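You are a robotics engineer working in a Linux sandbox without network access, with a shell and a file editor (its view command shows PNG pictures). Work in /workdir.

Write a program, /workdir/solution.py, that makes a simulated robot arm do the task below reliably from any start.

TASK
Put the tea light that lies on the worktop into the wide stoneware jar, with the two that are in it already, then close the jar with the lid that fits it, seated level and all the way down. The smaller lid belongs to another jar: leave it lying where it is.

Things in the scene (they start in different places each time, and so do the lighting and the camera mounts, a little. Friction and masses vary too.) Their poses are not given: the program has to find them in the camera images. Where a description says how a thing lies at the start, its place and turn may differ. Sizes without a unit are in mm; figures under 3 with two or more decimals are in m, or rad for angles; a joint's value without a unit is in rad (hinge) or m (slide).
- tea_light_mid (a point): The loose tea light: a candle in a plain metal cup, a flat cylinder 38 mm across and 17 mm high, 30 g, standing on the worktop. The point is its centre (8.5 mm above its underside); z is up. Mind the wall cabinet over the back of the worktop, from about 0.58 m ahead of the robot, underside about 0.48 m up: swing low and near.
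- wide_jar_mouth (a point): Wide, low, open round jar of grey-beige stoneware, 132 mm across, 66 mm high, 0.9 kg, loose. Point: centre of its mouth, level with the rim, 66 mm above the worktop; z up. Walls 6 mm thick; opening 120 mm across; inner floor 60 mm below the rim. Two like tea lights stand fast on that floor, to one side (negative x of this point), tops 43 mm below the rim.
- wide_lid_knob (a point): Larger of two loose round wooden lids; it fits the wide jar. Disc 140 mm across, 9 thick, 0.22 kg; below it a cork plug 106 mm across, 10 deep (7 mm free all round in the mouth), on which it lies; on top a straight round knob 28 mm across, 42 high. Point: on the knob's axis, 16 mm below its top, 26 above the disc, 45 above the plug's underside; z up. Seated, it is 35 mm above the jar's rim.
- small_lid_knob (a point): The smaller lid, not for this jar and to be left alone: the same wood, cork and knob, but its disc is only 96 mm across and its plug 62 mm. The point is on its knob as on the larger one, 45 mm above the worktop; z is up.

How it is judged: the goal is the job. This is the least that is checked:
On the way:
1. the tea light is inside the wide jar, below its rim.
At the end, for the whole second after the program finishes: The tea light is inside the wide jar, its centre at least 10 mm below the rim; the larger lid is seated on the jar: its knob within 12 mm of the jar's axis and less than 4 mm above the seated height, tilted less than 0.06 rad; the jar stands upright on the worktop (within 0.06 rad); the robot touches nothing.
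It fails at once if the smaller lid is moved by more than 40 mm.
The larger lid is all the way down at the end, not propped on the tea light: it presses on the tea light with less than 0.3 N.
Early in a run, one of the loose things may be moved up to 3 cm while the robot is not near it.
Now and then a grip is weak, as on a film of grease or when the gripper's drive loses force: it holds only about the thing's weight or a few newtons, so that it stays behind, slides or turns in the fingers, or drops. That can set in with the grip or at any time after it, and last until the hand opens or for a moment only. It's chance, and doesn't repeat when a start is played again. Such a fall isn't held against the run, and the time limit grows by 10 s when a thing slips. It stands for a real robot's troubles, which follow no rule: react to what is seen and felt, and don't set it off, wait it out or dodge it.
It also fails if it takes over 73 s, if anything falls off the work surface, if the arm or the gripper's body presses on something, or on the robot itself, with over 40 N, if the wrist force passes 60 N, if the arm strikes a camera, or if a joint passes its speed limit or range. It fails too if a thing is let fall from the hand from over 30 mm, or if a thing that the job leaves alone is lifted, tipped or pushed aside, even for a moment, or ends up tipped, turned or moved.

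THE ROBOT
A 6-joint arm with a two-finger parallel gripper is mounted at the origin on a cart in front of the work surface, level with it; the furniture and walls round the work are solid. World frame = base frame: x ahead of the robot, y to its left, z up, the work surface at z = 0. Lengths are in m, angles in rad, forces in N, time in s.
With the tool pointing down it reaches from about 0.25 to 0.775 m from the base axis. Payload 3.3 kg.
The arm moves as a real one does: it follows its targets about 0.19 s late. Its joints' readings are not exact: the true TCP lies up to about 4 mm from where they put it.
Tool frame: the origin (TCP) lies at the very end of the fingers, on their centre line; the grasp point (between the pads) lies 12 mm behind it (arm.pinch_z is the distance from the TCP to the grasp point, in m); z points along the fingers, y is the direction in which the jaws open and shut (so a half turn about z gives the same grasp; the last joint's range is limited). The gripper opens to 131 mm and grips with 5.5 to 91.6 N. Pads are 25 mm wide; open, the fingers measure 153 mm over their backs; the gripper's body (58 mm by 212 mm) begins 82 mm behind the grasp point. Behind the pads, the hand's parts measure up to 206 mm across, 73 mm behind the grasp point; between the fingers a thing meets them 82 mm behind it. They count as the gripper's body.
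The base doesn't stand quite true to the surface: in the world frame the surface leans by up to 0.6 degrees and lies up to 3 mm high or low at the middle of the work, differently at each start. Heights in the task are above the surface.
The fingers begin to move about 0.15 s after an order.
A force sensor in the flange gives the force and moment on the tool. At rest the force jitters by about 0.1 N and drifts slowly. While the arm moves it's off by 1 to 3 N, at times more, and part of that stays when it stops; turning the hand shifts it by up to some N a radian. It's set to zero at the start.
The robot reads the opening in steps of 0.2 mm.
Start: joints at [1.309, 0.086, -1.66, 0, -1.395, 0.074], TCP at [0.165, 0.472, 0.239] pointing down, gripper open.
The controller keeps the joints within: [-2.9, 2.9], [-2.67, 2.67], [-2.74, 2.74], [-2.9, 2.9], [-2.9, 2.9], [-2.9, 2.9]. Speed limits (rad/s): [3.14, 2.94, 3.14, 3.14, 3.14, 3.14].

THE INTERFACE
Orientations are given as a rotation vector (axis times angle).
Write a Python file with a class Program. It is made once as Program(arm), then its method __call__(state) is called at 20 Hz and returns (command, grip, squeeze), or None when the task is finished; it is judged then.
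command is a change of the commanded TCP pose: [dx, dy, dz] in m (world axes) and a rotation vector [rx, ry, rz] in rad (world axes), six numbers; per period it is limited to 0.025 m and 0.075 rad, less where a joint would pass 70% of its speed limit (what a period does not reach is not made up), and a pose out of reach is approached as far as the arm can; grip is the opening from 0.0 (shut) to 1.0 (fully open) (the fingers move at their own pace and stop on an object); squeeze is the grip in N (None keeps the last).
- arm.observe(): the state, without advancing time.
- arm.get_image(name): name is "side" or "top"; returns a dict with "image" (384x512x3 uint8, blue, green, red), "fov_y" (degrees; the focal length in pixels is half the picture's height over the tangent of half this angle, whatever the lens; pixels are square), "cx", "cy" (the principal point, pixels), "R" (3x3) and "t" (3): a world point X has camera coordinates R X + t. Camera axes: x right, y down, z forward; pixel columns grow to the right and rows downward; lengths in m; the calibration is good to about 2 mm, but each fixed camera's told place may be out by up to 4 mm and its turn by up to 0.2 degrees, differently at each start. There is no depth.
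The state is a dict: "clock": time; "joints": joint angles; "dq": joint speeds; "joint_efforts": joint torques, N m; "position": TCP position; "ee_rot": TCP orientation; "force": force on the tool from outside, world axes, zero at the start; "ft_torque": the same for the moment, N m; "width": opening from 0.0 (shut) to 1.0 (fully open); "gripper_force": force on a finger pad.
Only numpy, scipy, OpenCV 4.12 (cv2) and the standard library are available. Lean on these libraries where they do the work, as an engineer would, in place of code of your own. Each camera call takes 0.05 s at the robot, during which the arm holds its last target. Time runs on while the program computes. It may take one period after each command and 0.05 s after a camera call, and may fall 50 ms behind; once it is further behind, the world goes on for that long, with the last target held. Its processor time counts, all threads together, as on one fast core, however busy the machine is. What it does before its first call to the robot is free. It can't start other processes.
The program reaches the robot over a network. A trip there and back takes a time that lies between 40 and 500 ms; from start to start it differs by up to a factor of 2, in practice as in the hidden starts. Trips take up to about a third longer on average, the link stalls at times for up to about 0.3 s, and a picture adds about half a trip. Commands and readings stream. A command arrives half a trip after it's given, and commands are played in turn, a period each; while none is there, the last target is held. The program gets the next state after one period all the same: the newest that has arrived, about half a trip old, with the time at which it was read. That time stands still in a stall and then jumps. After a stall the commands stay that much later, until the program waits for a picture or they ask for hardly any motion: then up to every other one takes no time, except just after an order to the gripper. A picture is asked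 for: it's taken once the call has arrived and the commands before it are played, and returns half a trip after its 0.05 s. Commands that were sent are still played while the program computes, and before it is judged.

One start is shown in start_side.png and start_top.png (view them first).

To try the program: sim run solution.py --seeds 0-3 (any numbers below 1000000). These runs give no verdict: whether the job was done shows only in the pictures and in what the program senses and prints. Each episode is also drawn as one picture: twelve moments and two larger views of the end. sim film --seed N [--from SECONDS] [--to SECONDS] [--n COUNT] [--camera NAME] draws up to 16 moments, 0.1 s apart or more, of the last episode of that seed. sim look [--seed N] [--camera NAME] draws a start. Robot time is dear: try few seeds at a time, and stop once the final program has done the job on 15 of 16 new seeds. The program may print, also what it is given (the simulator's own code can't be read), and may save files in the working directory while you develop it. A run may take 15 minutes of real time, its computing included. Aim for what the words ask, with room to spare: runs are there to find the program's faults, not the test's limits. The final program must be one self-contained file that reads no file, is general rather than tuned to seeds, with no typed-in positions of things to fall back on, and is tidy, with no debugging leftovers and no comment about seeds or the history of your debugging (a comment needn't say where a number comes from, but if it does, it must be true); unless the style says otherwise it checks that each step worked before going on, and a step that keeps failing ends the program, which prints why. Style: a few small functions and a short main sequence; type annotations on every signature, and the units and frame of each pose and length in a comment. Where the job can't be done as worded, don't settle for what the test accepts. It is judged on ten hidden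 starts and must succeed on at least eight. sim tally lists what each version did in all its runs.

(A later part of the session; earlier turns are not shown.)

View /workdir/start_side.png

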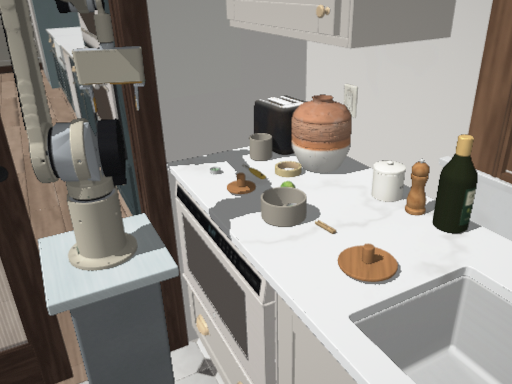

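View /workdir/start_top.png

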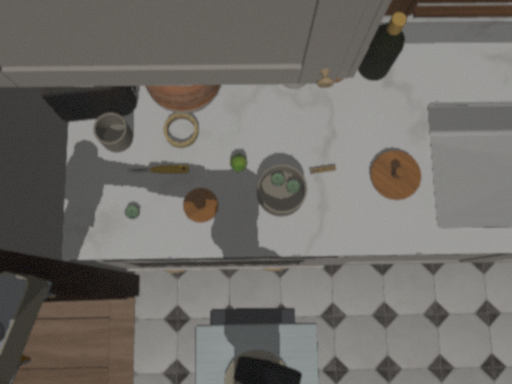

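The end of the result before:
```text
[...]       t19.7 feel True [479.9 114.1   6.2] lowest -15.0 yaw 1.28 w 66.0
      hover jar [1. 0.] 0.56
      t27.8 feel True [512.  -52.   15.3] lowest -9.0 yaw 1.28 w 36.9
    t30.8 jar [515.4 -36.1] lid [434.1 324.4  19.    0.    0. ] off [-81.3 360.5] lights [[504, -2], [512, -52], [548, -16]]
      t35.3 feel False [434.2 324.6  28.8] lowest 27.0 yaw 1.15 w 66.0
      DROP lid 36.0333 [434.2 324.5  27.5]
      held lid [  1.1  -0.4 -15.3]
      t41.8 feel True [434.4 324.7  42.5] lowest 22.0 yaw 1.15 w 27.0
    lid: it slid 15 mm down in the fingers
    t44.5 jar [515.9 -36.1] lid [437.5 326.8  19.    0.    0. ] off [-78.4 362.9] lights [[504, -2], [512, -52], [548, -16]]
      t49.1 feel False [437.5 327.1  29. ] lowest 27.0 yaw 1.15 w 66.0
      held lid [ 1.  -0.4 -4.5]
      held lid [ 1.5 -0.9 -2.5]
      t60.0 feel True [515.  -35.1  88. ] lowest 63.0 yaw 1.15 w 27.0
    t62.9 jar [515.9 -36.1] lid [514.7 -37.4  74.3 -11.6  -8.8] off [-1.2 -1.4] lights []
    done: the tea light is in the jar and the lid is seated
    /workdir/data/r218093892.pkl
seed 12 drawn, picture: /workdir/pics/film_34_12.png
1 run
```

```bash
cd /workdir; cat solution.py; python3 -m pyflakes solution.py; awk 'length>110' solution.py
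```

```text
"""Put the loose tea light into the wide jar and close the jar with its lid.

Lengths are in m, angles in rad, forces in N and times in s. Positions are in the
world (base) frame, z up from the worktop, unless a comment says otherwise. The tool
always points down; "yaw" is the heading of its x axis, and the jaws work across it.

After each try at a step the arm parks and both cameras check what came of it.
"""
from __future__ import annotations

from dataclasses import dataclass
from itertools import permutations
from typing import Any, Generator

import cv2
import numpy as np
from scipy import ndimage, optimize, signal
from scipy.spatial.transform import Rotation

Array = np.ndarray
Steps = Generator[Array, None, Any]  # yields one TCP command per period

# Sizes of the things, m.
LIGHT_R, LIGHT_H, WAX_R = 0.019, 0.017, 0.017
JAR_R, MOUTH_R, JAR_H, JAR_FLOOR = 0.066, 0.060, 0.066, 0.006
LID_R, SMALL_LID_R, KNOB_R, KNOB_H = 0.070, 0.048, 0.014, 0.042
LYING_Z, SEATED_Z = 0.019, 0.075  # top of the lid's disc, on the worktop and on the jar
# The disc's outline in a picture: its radius, and its depth below the disc's top on either side.
OUTLINE_R, OUTLINE_FAR, OUTLINE_NEAR = 0.069, 0.001, 0.007

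# The hand, m in the tool frame.
FULL_OPENING, FINGER_THICK, PAD_HALF = 0.131, 0.011, 0.0125
HAND_CORNERS = np.array([[0.029, 0.106], [-0.029, 0.106], [0.029, -0.106], [-0.029, -0.106]])
PICK_OPENING, RELEASE_OPENING = 0.066, 0.048

# Room for the arm, world, m.
HAND_LIMIT = np.array([0.66, 0.505])  # largest x and y of the hand's body: back row and left wall
LOW_Z = 0.090  # TCP height that clears the things, with the wrist still below the wall cabinet
HIGH_X = 0.525  # largest TCP x at which the wrist stays in front of the cabinet when higher
PARK, PARK_YAW = np.array([0.21, 0.26, 0.135]), 1.15  # TCP pose that hides nothing from the cameras

PERIOD = 0.05
TRAVEL_SPEED, CARRY_SPEED, LIFT_SPEED, TOUCH_SPEED = 0.40, 0.25, 0.15, 0.010  # m/s
TURN_SPEED = 1.2  # rad/s
TOUCH_FORCE = 2.5
TOUCH_LEAD = 0.003  # how far the target may run ahead of the TCP while feeling for a contact, m
TIP_GAP = 0.003  # of the fingertips over the worktop while gripping the tea light, m
TRIES = 5

# The part of the worktop that is searched, as a grid of world (x, y), m.
CELL = 0.002
GRID = np.stack(np.meshgrid(np.arange(0.32, 0.70, CELL), np.arange(-0.50, 0.52, CELL),
                            indexing="ij"), axis=-1)
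CLEAR_OF_HAND = np.linalg.norm(GRID - PARK[:2], axis=-1) > 0.16  # cells the parked hand stays out of
UP = np.array([0.0, 0.0, 1.0])
ANGLES = np.linspace(0.0, 2 * np.pi, 64, endpoint=False)
RING = np.stack([np.cos(ANGLES), np.sin(ANGLES), 0 * ANGLES], axis=-1)  # level unit vectors
YAWS = ANGLES[:32]  # a half turn covers every grasp


class Failure(Exception):
    """The job cannot go on; the message says why."""


class Mishap(Exception):
    """One try at a step went wrong; the message says how."""


# ---------------------------------------------------------------- seeing

def at_height(xy: Array, z: float) -> Array:
    """World points (..., 3) at height z over the world points xy (..., 2 or 3), m."""
    return np.concatenate([xy[..., :2], np.full(xy.shape[:-1] + (1,), z)], axis=-1)


def apart(a: Array, b: Array) -> Array:
    """Level distance between world points (..., 2 or 3), m."""
    return np.hypot(a[..., 0] - b[..., 0], a[..., 1] - b[..., 1])


def sample(layer: Array, pixels: Array) -> Array:
    """Values of an image layer at pixels (..., 2), given as (column, row)."""
    return ndimage.map_coordinates(layer, [pixels[..., 1], pixels[..., 0]], order=1, mode="nearest")


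class View:
    """A calibrated picture, split into colour layers relative to the white worktop."""

    def __init__(self, shot: dict[str, Any]) -> None:
        image = shot["image"].astype(np.float32)
        focal = image.shape[0] / 2 / np.tan(np.radians(shot["fov_y"]) / 2)  # pixels
        lens = np.array([[focal, 0, shot["cx"]], [0, focal, shot["cy"]], [0, 0, 1]])
        self.matrix = lens @ shot["R"]
        self.eye = -shot["R"].T @ shot["t"]  # the camera's place, world, m
        spots = self.project(at_height(GRID[::8, ::8], 0.0))
        blue, green, red = (c / float(np.percentile(sample(c, spots), 65)) for c in cv2.split(image))
        total = blue + green + red + 0.05
        self.bright = total / 3
        self.warm = (red - green) / total
        self.yellow = (green - blue) / total
        self.wood = np.clip((self.warm - 0.03) / 0.08, 0, 1)
        greenness = cv2.blur(self.yellow - self.warm, (3, 3))
        vivid = cv2.dilate(greenness, np.ones((7, 7))) > 0.21  # the wax is paler than fruit
        self.wax = np.clip((greenness - 0.05) / 0.04, 0, 1) * np.clip(-self.warm / 0.015, 0, 1) * ~vivid

    def project(self, points: Array) -> Array:
        """Pixels (..., 2) of world points (..., 3), m."""
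        rays = (points - self.eye) @ self.matrix.T
        return rays[..., :2] / rays[..., 2:]

    def plan(self, layer: Array, z: float) -> Array:
        """A layer redrawn on GRID, for things at height z, m."""
        pixels = self.project(at_height(GRID, z)).astype(np.float32)
        return cv2.remap(layer, pixels, None, cv2.INTER_LINEAR)

    def across(self, point: Array) -> Array:
        """The level unit vector square to the line of sight to a world point, m."""
        return np.cross(point - self.eye, UP) / apart(point, self.eye)

    def slide(self, point: Array, z: float) -> Array:
        """The world point at height z on the line of sight through a world point, m."""
        return self.eye + (point - self.eye) * (z - self.eye[2]) / (point[2] - self.eye[2])


def find_discs(plan: Array, radius: float, least: float) -> list[Array]:
    """World (x, y), m, of the patches of this radius, m, that score over least; the best first."""
    half = round((radius + 0.008) / CELL)
    reach = np.hypot(*np.mgrid[-half:half + 1, -half:half + 1]) * CELL
    inside, around = reach < radius, (reach >= radius) & (reach <= half * CELL)
    kernel = inside / inside.sum() - 0.5 * around / around.sum()
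    score = cv2.filter2D(plan, -1, kernel, borderType=cv2.BORDER_CONSTANT)
    found = []
    while score.max() > least:
        found.append(GRID[np.unravel_index(score.argmax(), score.shape)])
        score[apart(GRID, found[-1]) < 1.6 * radius] = 0.0
    return found


def jar_score(view: View, mouths: Array) -> Array:
    """How well the jar's edges match the picture for each of the world points mouths (n, 3), m."""
    towards = view.eye - mouths.mean(axis=0)
    near, far = RING[RING @ towards > 0], RING[RING @ towards <= 0]
    flanks = np.outer(np.repeat([1, -1], 8), view.across(mouths.mean(axis=0)))
    flank_depths = np.tile(np.linspace(0.015, 0.06, 8), 2)[:, None]
    slant = np.hypot(*towards[:2]) / np.linalg.norm(towards)  # the flanks hardly show from above
    # Edges as (outward directions, radius, depth below the rim, weight); a positive weight
    # means that the picture gets brighter outward.
    edges = ((far, MOUTH_R, 0.0, 1.0), (far, JAR_R, 0.0, 0.5), (near, JAR_R, 0.0, -1.0),
             (near, JAR_R, JAR_H, 0.5), (flanks, JAR_R, flank_depths, slant))
    score = np.zeros(len(mouths))
    for outward, radius, depth, weight in edges:
        centres = mouths[:, None] - depth * UP
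        inner, outer = (view.project(centres + r * outward) for r in (radius - 0.002, radius + 0.002))
        step = sample(view.bright, outer) - sample(view.bright, inner)
        uncovered = 1.0 - np.maximum(sample(view.wood, inner), sample(view.wood, outer))
        score += weight * (uncovered * np.tanh(step / 0.15)).mean(axis=1)
    return score / (3 + slant)


def fit_jar(views: list[View], guess: Array, span: float) -> tuple[Array, float]:
    """The jar's mouth (world, m) within span, m, of a guess, and how well it matches."""
    for half, step in ((span, 0.002), (0.002, 0.0005)):
        ticks = np.arange(-half, half + step / 2, step)
        offsets = np.stack(np.meshgrid(ticks, ticks), axis=-1).reshape(-1, 2)
        mouths = at_height(guess[:2] + offsets, JAR_H)
        score = np.mean([jar_score(view, mouths) for view in views], axis=0)
        guess = mouths[score.argmax()]
    return guess, float(score.max())


def jar_shift(side: View, jar: Array) -> Array:
    """How far (world, m) the jar's mouth has moved from jar; zero unless the view clearly shows it."""
    mouth, score = fit_jar([side], jar, 0.034)
    moved = apart(mouth, jar) > 0.005 and score > jar_score(side, jar[None])[0] + 0.03
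    return mouth - jar if moved else np.zeros(3)


def find_jar(top: View, lights: list[Array]) -> Array:
    """The jar's mouth (world, m): the rim round a pair of the tea lights at world (x, y), m."""
    fits = [fit_jar([top], (a + b) / 2 + 0.03 * (a - b)[::-1] * [1, -1] / apart(a, b), 0.012)
            for a, b in permutations(lights, 2) if apart(a, b) < 0.06]
    mouth, score = max(fits, key=lambda fit: fit[1], default=(None, 0.0))
    if score < 0.3:
        raise Failure("the jar with its two tea lights is not to be seen")
    return mouth


def lid_outline(view: View, pose: Array) -> tuple[Array, Array]:
    """Pixels round the lid's disc, and their outward normals.

    pose is the centre of the disc's top (world, m) and its tilts about world x and y, rad.
    """
    turn = Rotation.from_rotvec([pose[3], pose[4], 0.0]).as_matrix()
    spokes = RING @ turn.T
    edge = pose[:3] + OUTLINE_R * spokes
    depth = np.where(np.sum(spokes * (view.eye - edge), axis=1) > 0, OUTLINE_NEAR, OUTLINE_FAR)
    pixels = view.project(edge)
    along = np.roll(pixels, -1, axis=0) - np.roll(pixels, 1, axis=0)
    normals = along[:, ::-1] * [-1, 1] / np.linalg.norm(along, axis=1, keepdims=True)
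    return view.project(edge - depth[:, None] * turn[:, 2]), normals


def lid_edges(view: View, pose: Array, reach: float) -> tuple[Array, Array, Array]:
    """Where the wood ends within reach (pixels) of the lid's outline: pixels, normals, weights."""
    pixels, normals = lid_outline(view, pose)
    ticks = np.arange(-reach, reach + 0.1, 0.25)
    profiles = sample(view.wood, pixels[:, None] + ticks[:, None] * normals[:, None])
    fall = np.maximum(-np.diff(profiles, axis=1), 0.0)
    shift = fall @ (ticks[1:] - 0.125) / (fall.sum(axis=1) + 1e-6)
    weights = np.clip(profiles[:, 0] - profiles[:, -1], 0.0, 1.0)
    return pixels + shift[:, None] * normals, normals, weights


def lid_match(view: View, pose: Array) -> float:
    """The share of the lid's outline (see lid_outline) that the picture bears out."""
    return float(lid_edges(view, pose, 2.0)[2].mean())


def fit_lid(views: list[View], guess: Array) -> Array:
    """The lid's pose (see lid_outline) near a guess that best fits the pictures."""
    def misfit(pose: Array) -> Array:
        gaps = [weights * np.sum((lid_outline(view, pose)[0] - pixels) * normals, axis=1)
                for view, (pixels, normals, weights) in zip(views, edges)]
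        return np.concatenate(gaps + [0.5 * (pose - guess) / slack])

    slack = np.array([0.01, 0.01, 0.01, 0.1, 0.1])
    pose = guess
    for reach in (6.0, 3.0, 2.0):
        edges = [lid_edges(view, pose, reach) for view in views]
        pose = optimize.least_squares(misfit, pose, x_scale=slack, loss="soft_l1", f_scale=0.5,
                                      max_nfev=6).x
    return pose


def find_lid(top: View, side: View) -> Array:
    """The larger lid's pose (see lid_outline), whatever it lies on."""
    discs = find_discs(top.plan(top.wood, LYING_Z), LID_R, 0.65)
    if not discs:
        raise Failure("the larger lid is not to be seen")
    lying = at_height(discs[0], LYING_Z)
    poses = [np.r_[top.slide(lying, z), 0.0, 0.0] for z in np.arange(LYING_Z, 0.095, 0.004)]
    # A lid that the side camera hardly sees lies low behind something.
    best = max(poses, key=lambda pose: max(lid_match(side, pose), 0.25))
    pose = fit_lid([top, side], best)
    if abs(pose[2] - LYING_Z) < 0.008 and np.hypot(*pose[3:]) < 0.07:  # flat on the worktop
        return np.r_[top.slide(pose[:3], LYING_Z), 0.0, 0.0]
    return pose


def find_held_lid(side: View, expected: Array) -> Array | None:
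    """Centre of the disc's top (world, m) of a lid in the hand, at or below the expected one.

    One camera gives no depth, so the lid is taken to be as far away as expected.
    """
    poses = [np.r_[expected - sag * UP, 0.0, 0.0] for sag in np.arange(0.0, 0.04, 0.005)]
    pose = fit_lid([side], max(poses, key=lambda pose: lid_match(side, pose)))
    if lid_match(side, pose) < 0.3:
        return None
    return side.eye + (pose[:3] - side.eye) * apart(expected, side.eye) / apart(pose, side.eye)


@dataclass
class Scene:
    """What is known from a look with the arm parked."""

    top: View
    side: View
    jar: Array  # centre of the mouth, world, m
    lid: Array  # pose of the larger lid, see lid_outline
    lights: list[Array]  # every tea light that shows its wax, world (x, y), m

    def lights_in_jar(self) -> list[Array]:
        return [light for light in self.lights if apart(light, self.jar) < MOUTH_R]

    def lid_seated(self) -> bool:
        return bool(apart(self.lid, self.jar) < 0.011 and abs(self.lid[2] - SEATED_Z) < 0.006
                    and np.hypot(*self.lid[3:]) < 0.045)


def something_moved(before: View, now: View, where: Array) -> bool:
    """Whether wood or wax has newly appeared in the cells of GRID marked in where."""
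    old, new = (view.plan(np.maximum(view.wood, view.wax), LIGHT_H) for view in (before, now))
    appeared = (new > 0.5) & (cv2.dilate(old, np.ones((5, 5))) < 0.2) & where
    return bool(appeared.sum() * CELL ** 2 > 1e-4)


def look(arm: Any) -> tuple[View, View]:
    """A top view and a side view between which nothing has moved."""
    before = View(arm.get_image("top"))
    for _ in range(TRIES):
        side, top = View(arm.get_image("side")), View(arm.get_image("top"))
        if not something_moved(before, top, CLEAR_OF_HAND):
            return top, side
        before = top
    raise Failure("the things on the worktop do not come to rest")


def read_scene(arm: Any, last: Scene | None) -> Scene:
    """Find the things with both cameras. A jar under the lid is sought where it last was."""
    top, side = look(arm)
    lights = find_discs(top.plan(top.wax, 0.02), WAX_R, 0.35)
    if last is not None:
        side.eye = last.side.eye
        scene = Scene(top, side, last.jar, find_lid(top, side), lights)
        if apart(scene.lid, last.jar) < LID_R + JAR_R and scene.lid[2] > LYING_Z:
            if not scene.lid_seated():
                scene.jar = fit_jar([top, side], last.jar, 0.034)[0]
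            return scene
    jar = find_jar(top, lights)
    side.eye = side.eye + jar - fit_jar([side], jar, 0.024)[0]  # makes the cameras agree at the jar
    return Scene(top, side, jar, find_lid(top, side), lights)


def look_again(arm: Any, scene: Scene) -> View:
    """A new side view, calibrated like the scene's."""
< truncated lines 316-371 >
...ax(axis=1)).min(axis=-1)


def plan_place(scene: Scene) -> tuple[Array, float]:
    """World (x, y), m, and yaw that leave the tea light and the fingers most room in the jar."""
    spots = GRID[::2, ::2][apart(GRID[::2, ::2], scene.jar) < 0.035]
    fingers = spots[:, None, None] + tool_points(finger_points(RELEASE_OPENING), YAWS)
    room = np.minimum(MOUTH_R - apart(fingers, scene.jar).max(axis=2), hand_room(spots) + 0.005)
    for light in scene.lights_in_jar():
        room = np.minimum(room, apart(fingers, light).min(axis=2) - LIGHT_R)
        room = np.minimum(room, apart(spots, light)[:, None] - 2 * LIGHT_R)
    spot, yaw = np.unravel_index(room.argmax(), room.shape)
    return spots[spot], float(YAWS[yaw])


def free_yaw(scene: Scene, light: Array, wanted: float) -> float:
    """A yaw, near the wanted one, that keeps the hand off the things round world (x, y) light, m."""
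    top = scene.top
    warm, yellow, bright = (cv2.blur(top.plan(layer, 0.01), (3, 3))
                            for layer in (top.warm, top.yellow, top.bright))
    coloured = (np.abs(warm) > 0.03) | (yellow > 0.06)
    thin_and_dark = cv2.morphologyEx(bright, cv2.MORPH_BLACKHAT, np.ones((7, 7))) > 0.15
    taken = (coloured & (apart(GRID, light) > LIGHT_R + 0.004)
             | thin_and_dark & (apart(GRID, light) > LIGHT_R + 0.014)
             | (apart(GRID, scene.jar) < JAR_R))
    fingers = light + tool_points(finger_points(PICK_OPENING), YAWS)
    gaps = sample(ndimage.distance_transform_edt(~taken) * CELL, (fingers - GRID[0, 0])[..., ::-1] / CELL)
    room = np.minimum(np.minimum(gaps.min(axis=1), hand_room(light) + 0.01), 0.025)
    return float(YAWS[np.argmax(room - 0.004 * np.abs(np.sin(YAWS - wanted)))])


def plan_pick(scene: Scene, light: Array, wanted: float) -> tuple[Array, float]:
    """The middle of the underside (world, m) of the tea light seen at (x, y), and a yaw to grip it."""
    small_lids = find_discs(scene.top.plan(scene.top.wood, LYING_Z), SMALL_LID_R, 0.6)
    for centre, radius in [(scene.lid, LID_R)] + [(lid, SMALL_LID_R) for lid in small_lids]:
        if apart(light, centre) < radius:  # it has fallen onto a lid: keep the jaws off the knob
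            foot = scene.top.slide(at_height(light, LIGHT_H), LYING_Z + LIGHT_H) - LIGHT_H * UP
            return foot, float(np.arctan2(foot[1] - centre[1], foot[0] - centre[0]))
    return at_height(light, 0.0), free_yaw(scene, light, wanted)


# ---------------------------------------------------------------- moving

class Robot:
    """The arm's latest state and commanded pose, and the motions built on them."""

    def __init__(self, arm: Any) -> None:
        self.arm = arm
        self.state: dict[str, Any] = arm.observe()
        self.target = np.array(self.state["position"])  # commanded TCP, world, m
        x_axis = Rotation.from_rotvec(self.state["ee_rot"]).apply([1.0, 0.0, 0.0])
        self.yaw = float(np.arctan2(x_axis[1], x_axis[0]))
        self.opening = FULL_OPENING  # commanded, m
        self.squeeze = 15.0
        self.held = 0.0  # width of the thing in the hand, m; 0 without one
        self.ground = 0.0  # TCP height at which the worktop was last felt, m

    def width(self) -> float:
        """The measured opening, m."""
        return self.state["width"] * FULL_OPENING

    def step(self, shift: Array, turn: float = 0.0) -> Steps:
        """One period: shift the target (world, m) and turn it, unless what was held is gone."""
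        if self.width() < 0.4 * self.held:
            self.held = 0.0
            raise Mishap("it slipped out of the fingers")
        self.target = self.target + shift
        self.yaw += turn
        yield np.r_[shift, 0.0, 0.0, turn]

    def move(self, goal: Array, speed: float, yaw: float | None = None) -> Steps:
        """Lead the TCP straight to goal (world, m) at speed, m/s, turning to yaw or its opposite."""
        turn = 0.0
        if yaw is not None:
            bearing = np.arctan2(goal[1], goal[0])  # the last joint's range is centred on it
            turn = min((option - self.yaw for option in yaw + np.pi * np.arange(-2, 3)
                        if abs(option - bearing) < 2.0), key=abs)
        shift = goal - self.target
        periods = max(np.linalg.norm(shift) / speed, abs(turn) / TURN_SPEED) / PERIOD
        shares = np.convolve(np.ones(int(periods) + 1), np.ones(5))  # ramps at both ends
        for share in shares / shares.sum():
            yield from self.step(share * shift, share * turn)

    def settle(self, within: float = 0.003) -> Steps:
        """Wait until the TCP is within this distance, m, of its target, or rests just short of it."""
        for period in range(60):
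            error = np.linalg.norm(self.state["position"] - self.target)
            if error < within or (period > 25 and error < 0.008):
                return
            yield from self.step(np.zeros(3))
        raise Failure("the arm does not reach its target")

    def rise(self, z: float) -> Steps:
        """Go straight up to height z, m, and wait until nearly there."""
        yield from self.move(at_height(self.target, z), LIFT_SPEED)
        yield from self.settle(0.015)

    def feel_down(self, lowest: float, back_off: float) -> Steps:
        """Creep down to height lowest, m, or end back_off, m, above a contact; tell if there was one."""
        yield from self.settle()
        forces = []
        for _ in range(4):
            yield from self.step(np.zeros(3))
            forces.append(self.state["force"][2])
        limit = np.median(forces) + TOUCH_FORCE
        for _ in range(200):
            z = self.state["position"][2]
            if self.state["force"][2] > limit:
                yield from self.unload(z + back_off, limit)
                return True
            if z < lowest + 0.002:
                return False
            goal = max(self.target[2] - TOUCH_SPEED * PERIOD, z - TOUCH_LEAD, lowest)
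            yield from self.step(min(goal - self.target[2], 0.0) * UP)
        raise Failure("the arm does not go down")

    def unload(self, z: float, limit: float) -> Steps:
        """Lift off a contact to height z, m; it takes a larger step to get the arm moving."""
        yield from self.step((z + 0.006 - self.target[2]) * UP)
        for _ in range(20):
            yield from self.step(np.zeros(3))
            if self.state["force"][2] < limit:
                break
        yield from self.move(at_height(self.target, z), LIFT_SPEED)
        yield from self.settle(0.0015)

    def work_fingers(self, opening: float) -> Steps:
        """Order an opening, m, and wait until the fingers have moved and stopped."""
        self.opening, self.held = opening, 0.0
        widths = [self.width()]
        for _ in range(40):
            yield from self.step(np.zeros(3))
            widths.append(self.width())
            if abs(widths[-1] - widths[0]) > 0.003 and np.ptp(widths[-4:]) < 0.0005:
                return

    def grasp(self, least: float, most: float, squeeze: float) -> Steps:
        """Close on a thing whose width, m, lies between least and most."""
        self.squeeze = squeeze
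        yield from self.work_fingers(0.0)
        if not least < self.width() < most:
            raise Mishap(f"the fingers closed to {self.width() * 1000:.0f} mm")
        self.held = self.width()


# ---------------------------------------------------------------- the job

def survey(robot: Robot, last: Scene | None) -> Steps:
    """Park the arm and return the scene."""
    yield from robot.move(PARK, TRAVEL_SPEED, PARK_YAW)
    yield from robot.settle(0.02)
    return read_scene(robot.arm, last)


def pick_light(robot: Robot, scene: Scene, foot: Array, yaw: float, recheck: bool) -> Steps:
    """Grip the tea light that stands at the world point foot, m, with the fingertips just above it."""
    robot.opening = PICK_OPENING
    yield from robot.move(at_height(foot, LOW_Z), TRAVEL_SPEED, yaw)
    yield from robot.settle(0.012)
    if recheck and moved_near(scene, look_again(robot.arm, scene), foot):
        raise Mishap("something has been moved since the last look")
    yield from robot.move(foot + (robot.ground + LIGHT_H + 0.011) * UP, LIFT_SPEED)
    if foot[2] > 0.0:  # a lid would tip if it were felt for
        yield from robot.feel_down(robot.ground + foot[2] + 0.005, TIP_GAP)
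    elif (yield from robot.feel_down(-0.015, TIP_GAP)):
        if robot.target[2] > LIGHT_H - 0.001:
            raise Mishap("a finger came down on something")
        robot.ground = robot.target[2] - TIP_GAP
    else:
        raise Mishap("the fingers did not find the worktop")
    yield from robot.grasp(LIGHT_H - 0.003, 2 * LIGHT_R + 0.006, 15.0)


def place_light(robot: Robot, scene: Scene, spot: Array, yaw: float) -> Steps:
    """Stand the held tea light on the jar's floor at world (x, y) spot, m."""
    floor = robot.ground + TIP_GAP + JAR_FLOOR  # TCP height at which it will stand, m
    yield from robot.rise(LOW_Z)
    yield from robot.move(at_height(spot, LOW_Z), CARRY_SPEED, yaw)
    yield from robot.settle(0.006)
    shift = jar_shift(look_again(robot.arm, scene), scene.jar)
    if shift.any():
        yield from robot.move(robot.target + shift, LIFT_SPEED)
        yield from robot.settle()
    yield from robot.move(at_height(robot.target, floor + LIGHT_H + 0.006), LIFT_SPEED)
    if not (yield from robot.feel_down(floor - 0.02, 0.0015)):
        raise Mishap("it did not meet the jar's floor")


def move_light(robot: Robot, scene: Scene, light: Array, recheck: bool) -> Steps:
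    """One try at putting the tea light at world (x, y), m, into the jar."""
    spot, yaw = plan_place(scene)
    try:
        yield from pick_light(robot, scene, *plan_pick(scene, light, yaw), recheck)
        yield from place_light(robot, scene, spot, yaw)
    except Mishap as mishap:
        print(f"tea light: {mishap}")
    if robot.opening == 0.0 and robot.width() > LIGHT_H / 2:  # something is between the fingers
        yield from robot.work_fingers(max(RELEASE_OPENING, robot.width() + 0.01))
    yield from robot.rise(LOW_Z)


def gate(xy: Array, z: float) -> tuple[Array, float]:
    """A TCP point at height z near world xy, clear of the cabinet, and the opening there, m.

    With this opening the fingers pass the knob on the way between the point and xy.
    """
    back = np.clip(xy[0] - HIGH_X, 0.0, 0.03) if z > LOW_Z + 0.01 else 0.0
    return np.array([xy[0] - back, xy[1], z]), PICK_OPENING + 2 * back


def on_lid_axis(lid: Array, height: float) -> Array:
    """The world point, m, at this height, m, over the disc of the lid (see lid_outline)."""
    return lid[:3] + Rotation.from_rotvec([lid[3], lid[4], 0.0]).apply(height * UP)


def pick_lid(robot: Robot, lid: Array) -> Steps:
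    """Grip the knob of the lid at this pose (see lid_outline), low down."""
    knob = on_lid_axis(lid, KNOB_H / 2)
    above, robot.opening = gate(knob, max(LOW_Z, lid[2] + KNOB_H + 0.016))
    yield from robot.move(above, TRAVEL_SPEED)
    yield from robot.settle(0.012)
    wood = lid[2] + np.hypot(*lid[3:]) * robot.opening / 2  # highest point under the fingers, m
    yield from robot.move(at_height(knob, wood + 0.02), LIFT_SPEED)
    yield from robot.feel_down(wood + 0.008, 0.004)
    yield from robot.grasp(2 * KNOB_R - 0.004, 2 * KNOB_R + 0.008, 50.0)


def lift_lid(robot: Robot, scene: Scene, rise: float) -> Steps:
    """Lift the gripped lid by rise, m; put it back if it has slid down in the fingers."""
    gripped = robot.target[2]
    yield from robot.rise(gripped + rise)
    yield from robot.settle()
    expected = scene.lid[:3] + rise * UP
    lid = find_held_lid(look_again(robot.arm, scene), expected)
    sag = 0.0 if lid is None else expected[2] - lid[2]
    if sag > 0.012:
        yield from robot.move(at_height(robot.target, gripped + min(sag + 0.012, rise)), LIFT_SPEED)
        yield from robot.feel_down(gripped - 0.005, 0.0015)
        raise Mishap(f"it slid {sag * 1000:.0f} mm down in the fingers")


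def place_lid(robot: Robot, scene: Scene) -> Steps:
    """Carry the gripped lid over the jar, line it up by the side camera and lower it home.

    Closing the jaws shifts the lid along them. At PARK_YAW that is across the side
    camera's line of sight, where this camera measures best.
    """
    # The TCP's place (world, m) when the plug is in the mouth, and the carrying height over it, m.
    seat = robot.target + scene.jar - on_lid_axis(scene.lid, JAR_H - SEATED_Z)
    over = np.interp(max(scene.lid[0], scene.jar[0]), [HIGH_X, HIGH_X + 0.03], [0.035, 0.024])
    yield from lift_lid(robot, scene, seat[2] + over - robot.target[2])
    yield from robot.move(seat + over * UP, CARRY_SPEED)
    yield from robot.settle(0.002)
    side = look_again(robot.arm, scene)
    lid = find_held_lid(side, at_height(scene.jar, SEATED_Z + over))
    if lid is not None:
        across = side.across(scene.jar)
        yield from robot.move(robot.target + across * (across @ (scene.jar - lid)), LIFT_SPEED)
    if not (yield from robot.feel_down(seat[2] - 0.02, 0.0015)):
        raise Mishap("it did not meet the jar")


def move_lid(robot: Robot, scene: Scene) -> Steps:
    """One try at seating the lid on the jar."""
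    try:
        yield from pick_lid(robot, scene.lid)
        yield from place_lid(robot, scene)
    except Mishap as mishap:
        print(f"lid: {mishap}")
    above, opening = gate(robot.target, PARK[2])
    if robot.width() > KNOB_R:  # empty fingers stay shut: opening them could shove the knob
        yield from robot.work_fingers(opening)
    yield from robot.move(above, LIFT_SPEED)
    yield from robot.settle(0.008)


def job(robot: Robot) -> Steps:
    """The main sequence."""
    scene = first = yield from survey(robot, None)
    tries = 0
    while (light := find_loose_light(scene, first)) is not None:
        if (tries := tries + 1) > TRIES:
            raise Failure(f"the tea light is not in the jar after {TRIES} tries")
        yield from move_light(robot, scene, light, recheck=tries == 1)
        scene = yield from survey(robot, scene)
    tries = 0
    while not scene.lid_seated():
        if (tries := tries + 1) > TRIES:
            raise Failure(f"the lid is not seated after {TRIES} tries")
        yield from move_lid(robot, scene)
        scene = yield from survey(robot, scene)
    print("done: the tea light is in the jar and the lid is seated")


class Program:
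    """Plays the job, one command per call."""

    def __init__(self, arm: Any) -> None:
        self.robot = Robot(arm)
        self.steps = job(self.robot)

    def __call__(self, state: dict[str, Any]) -> tuple[Array, float, float] | None:
        self.robot.state = state
        try:
            command = next(self.steps, None)
        except Failure as failure:
            print(f"stopped: {failure}")
            return None
        if command is None:
            return None
        return command, self.robot.opening / FULL_OPENING, self.robot.squeeze
```

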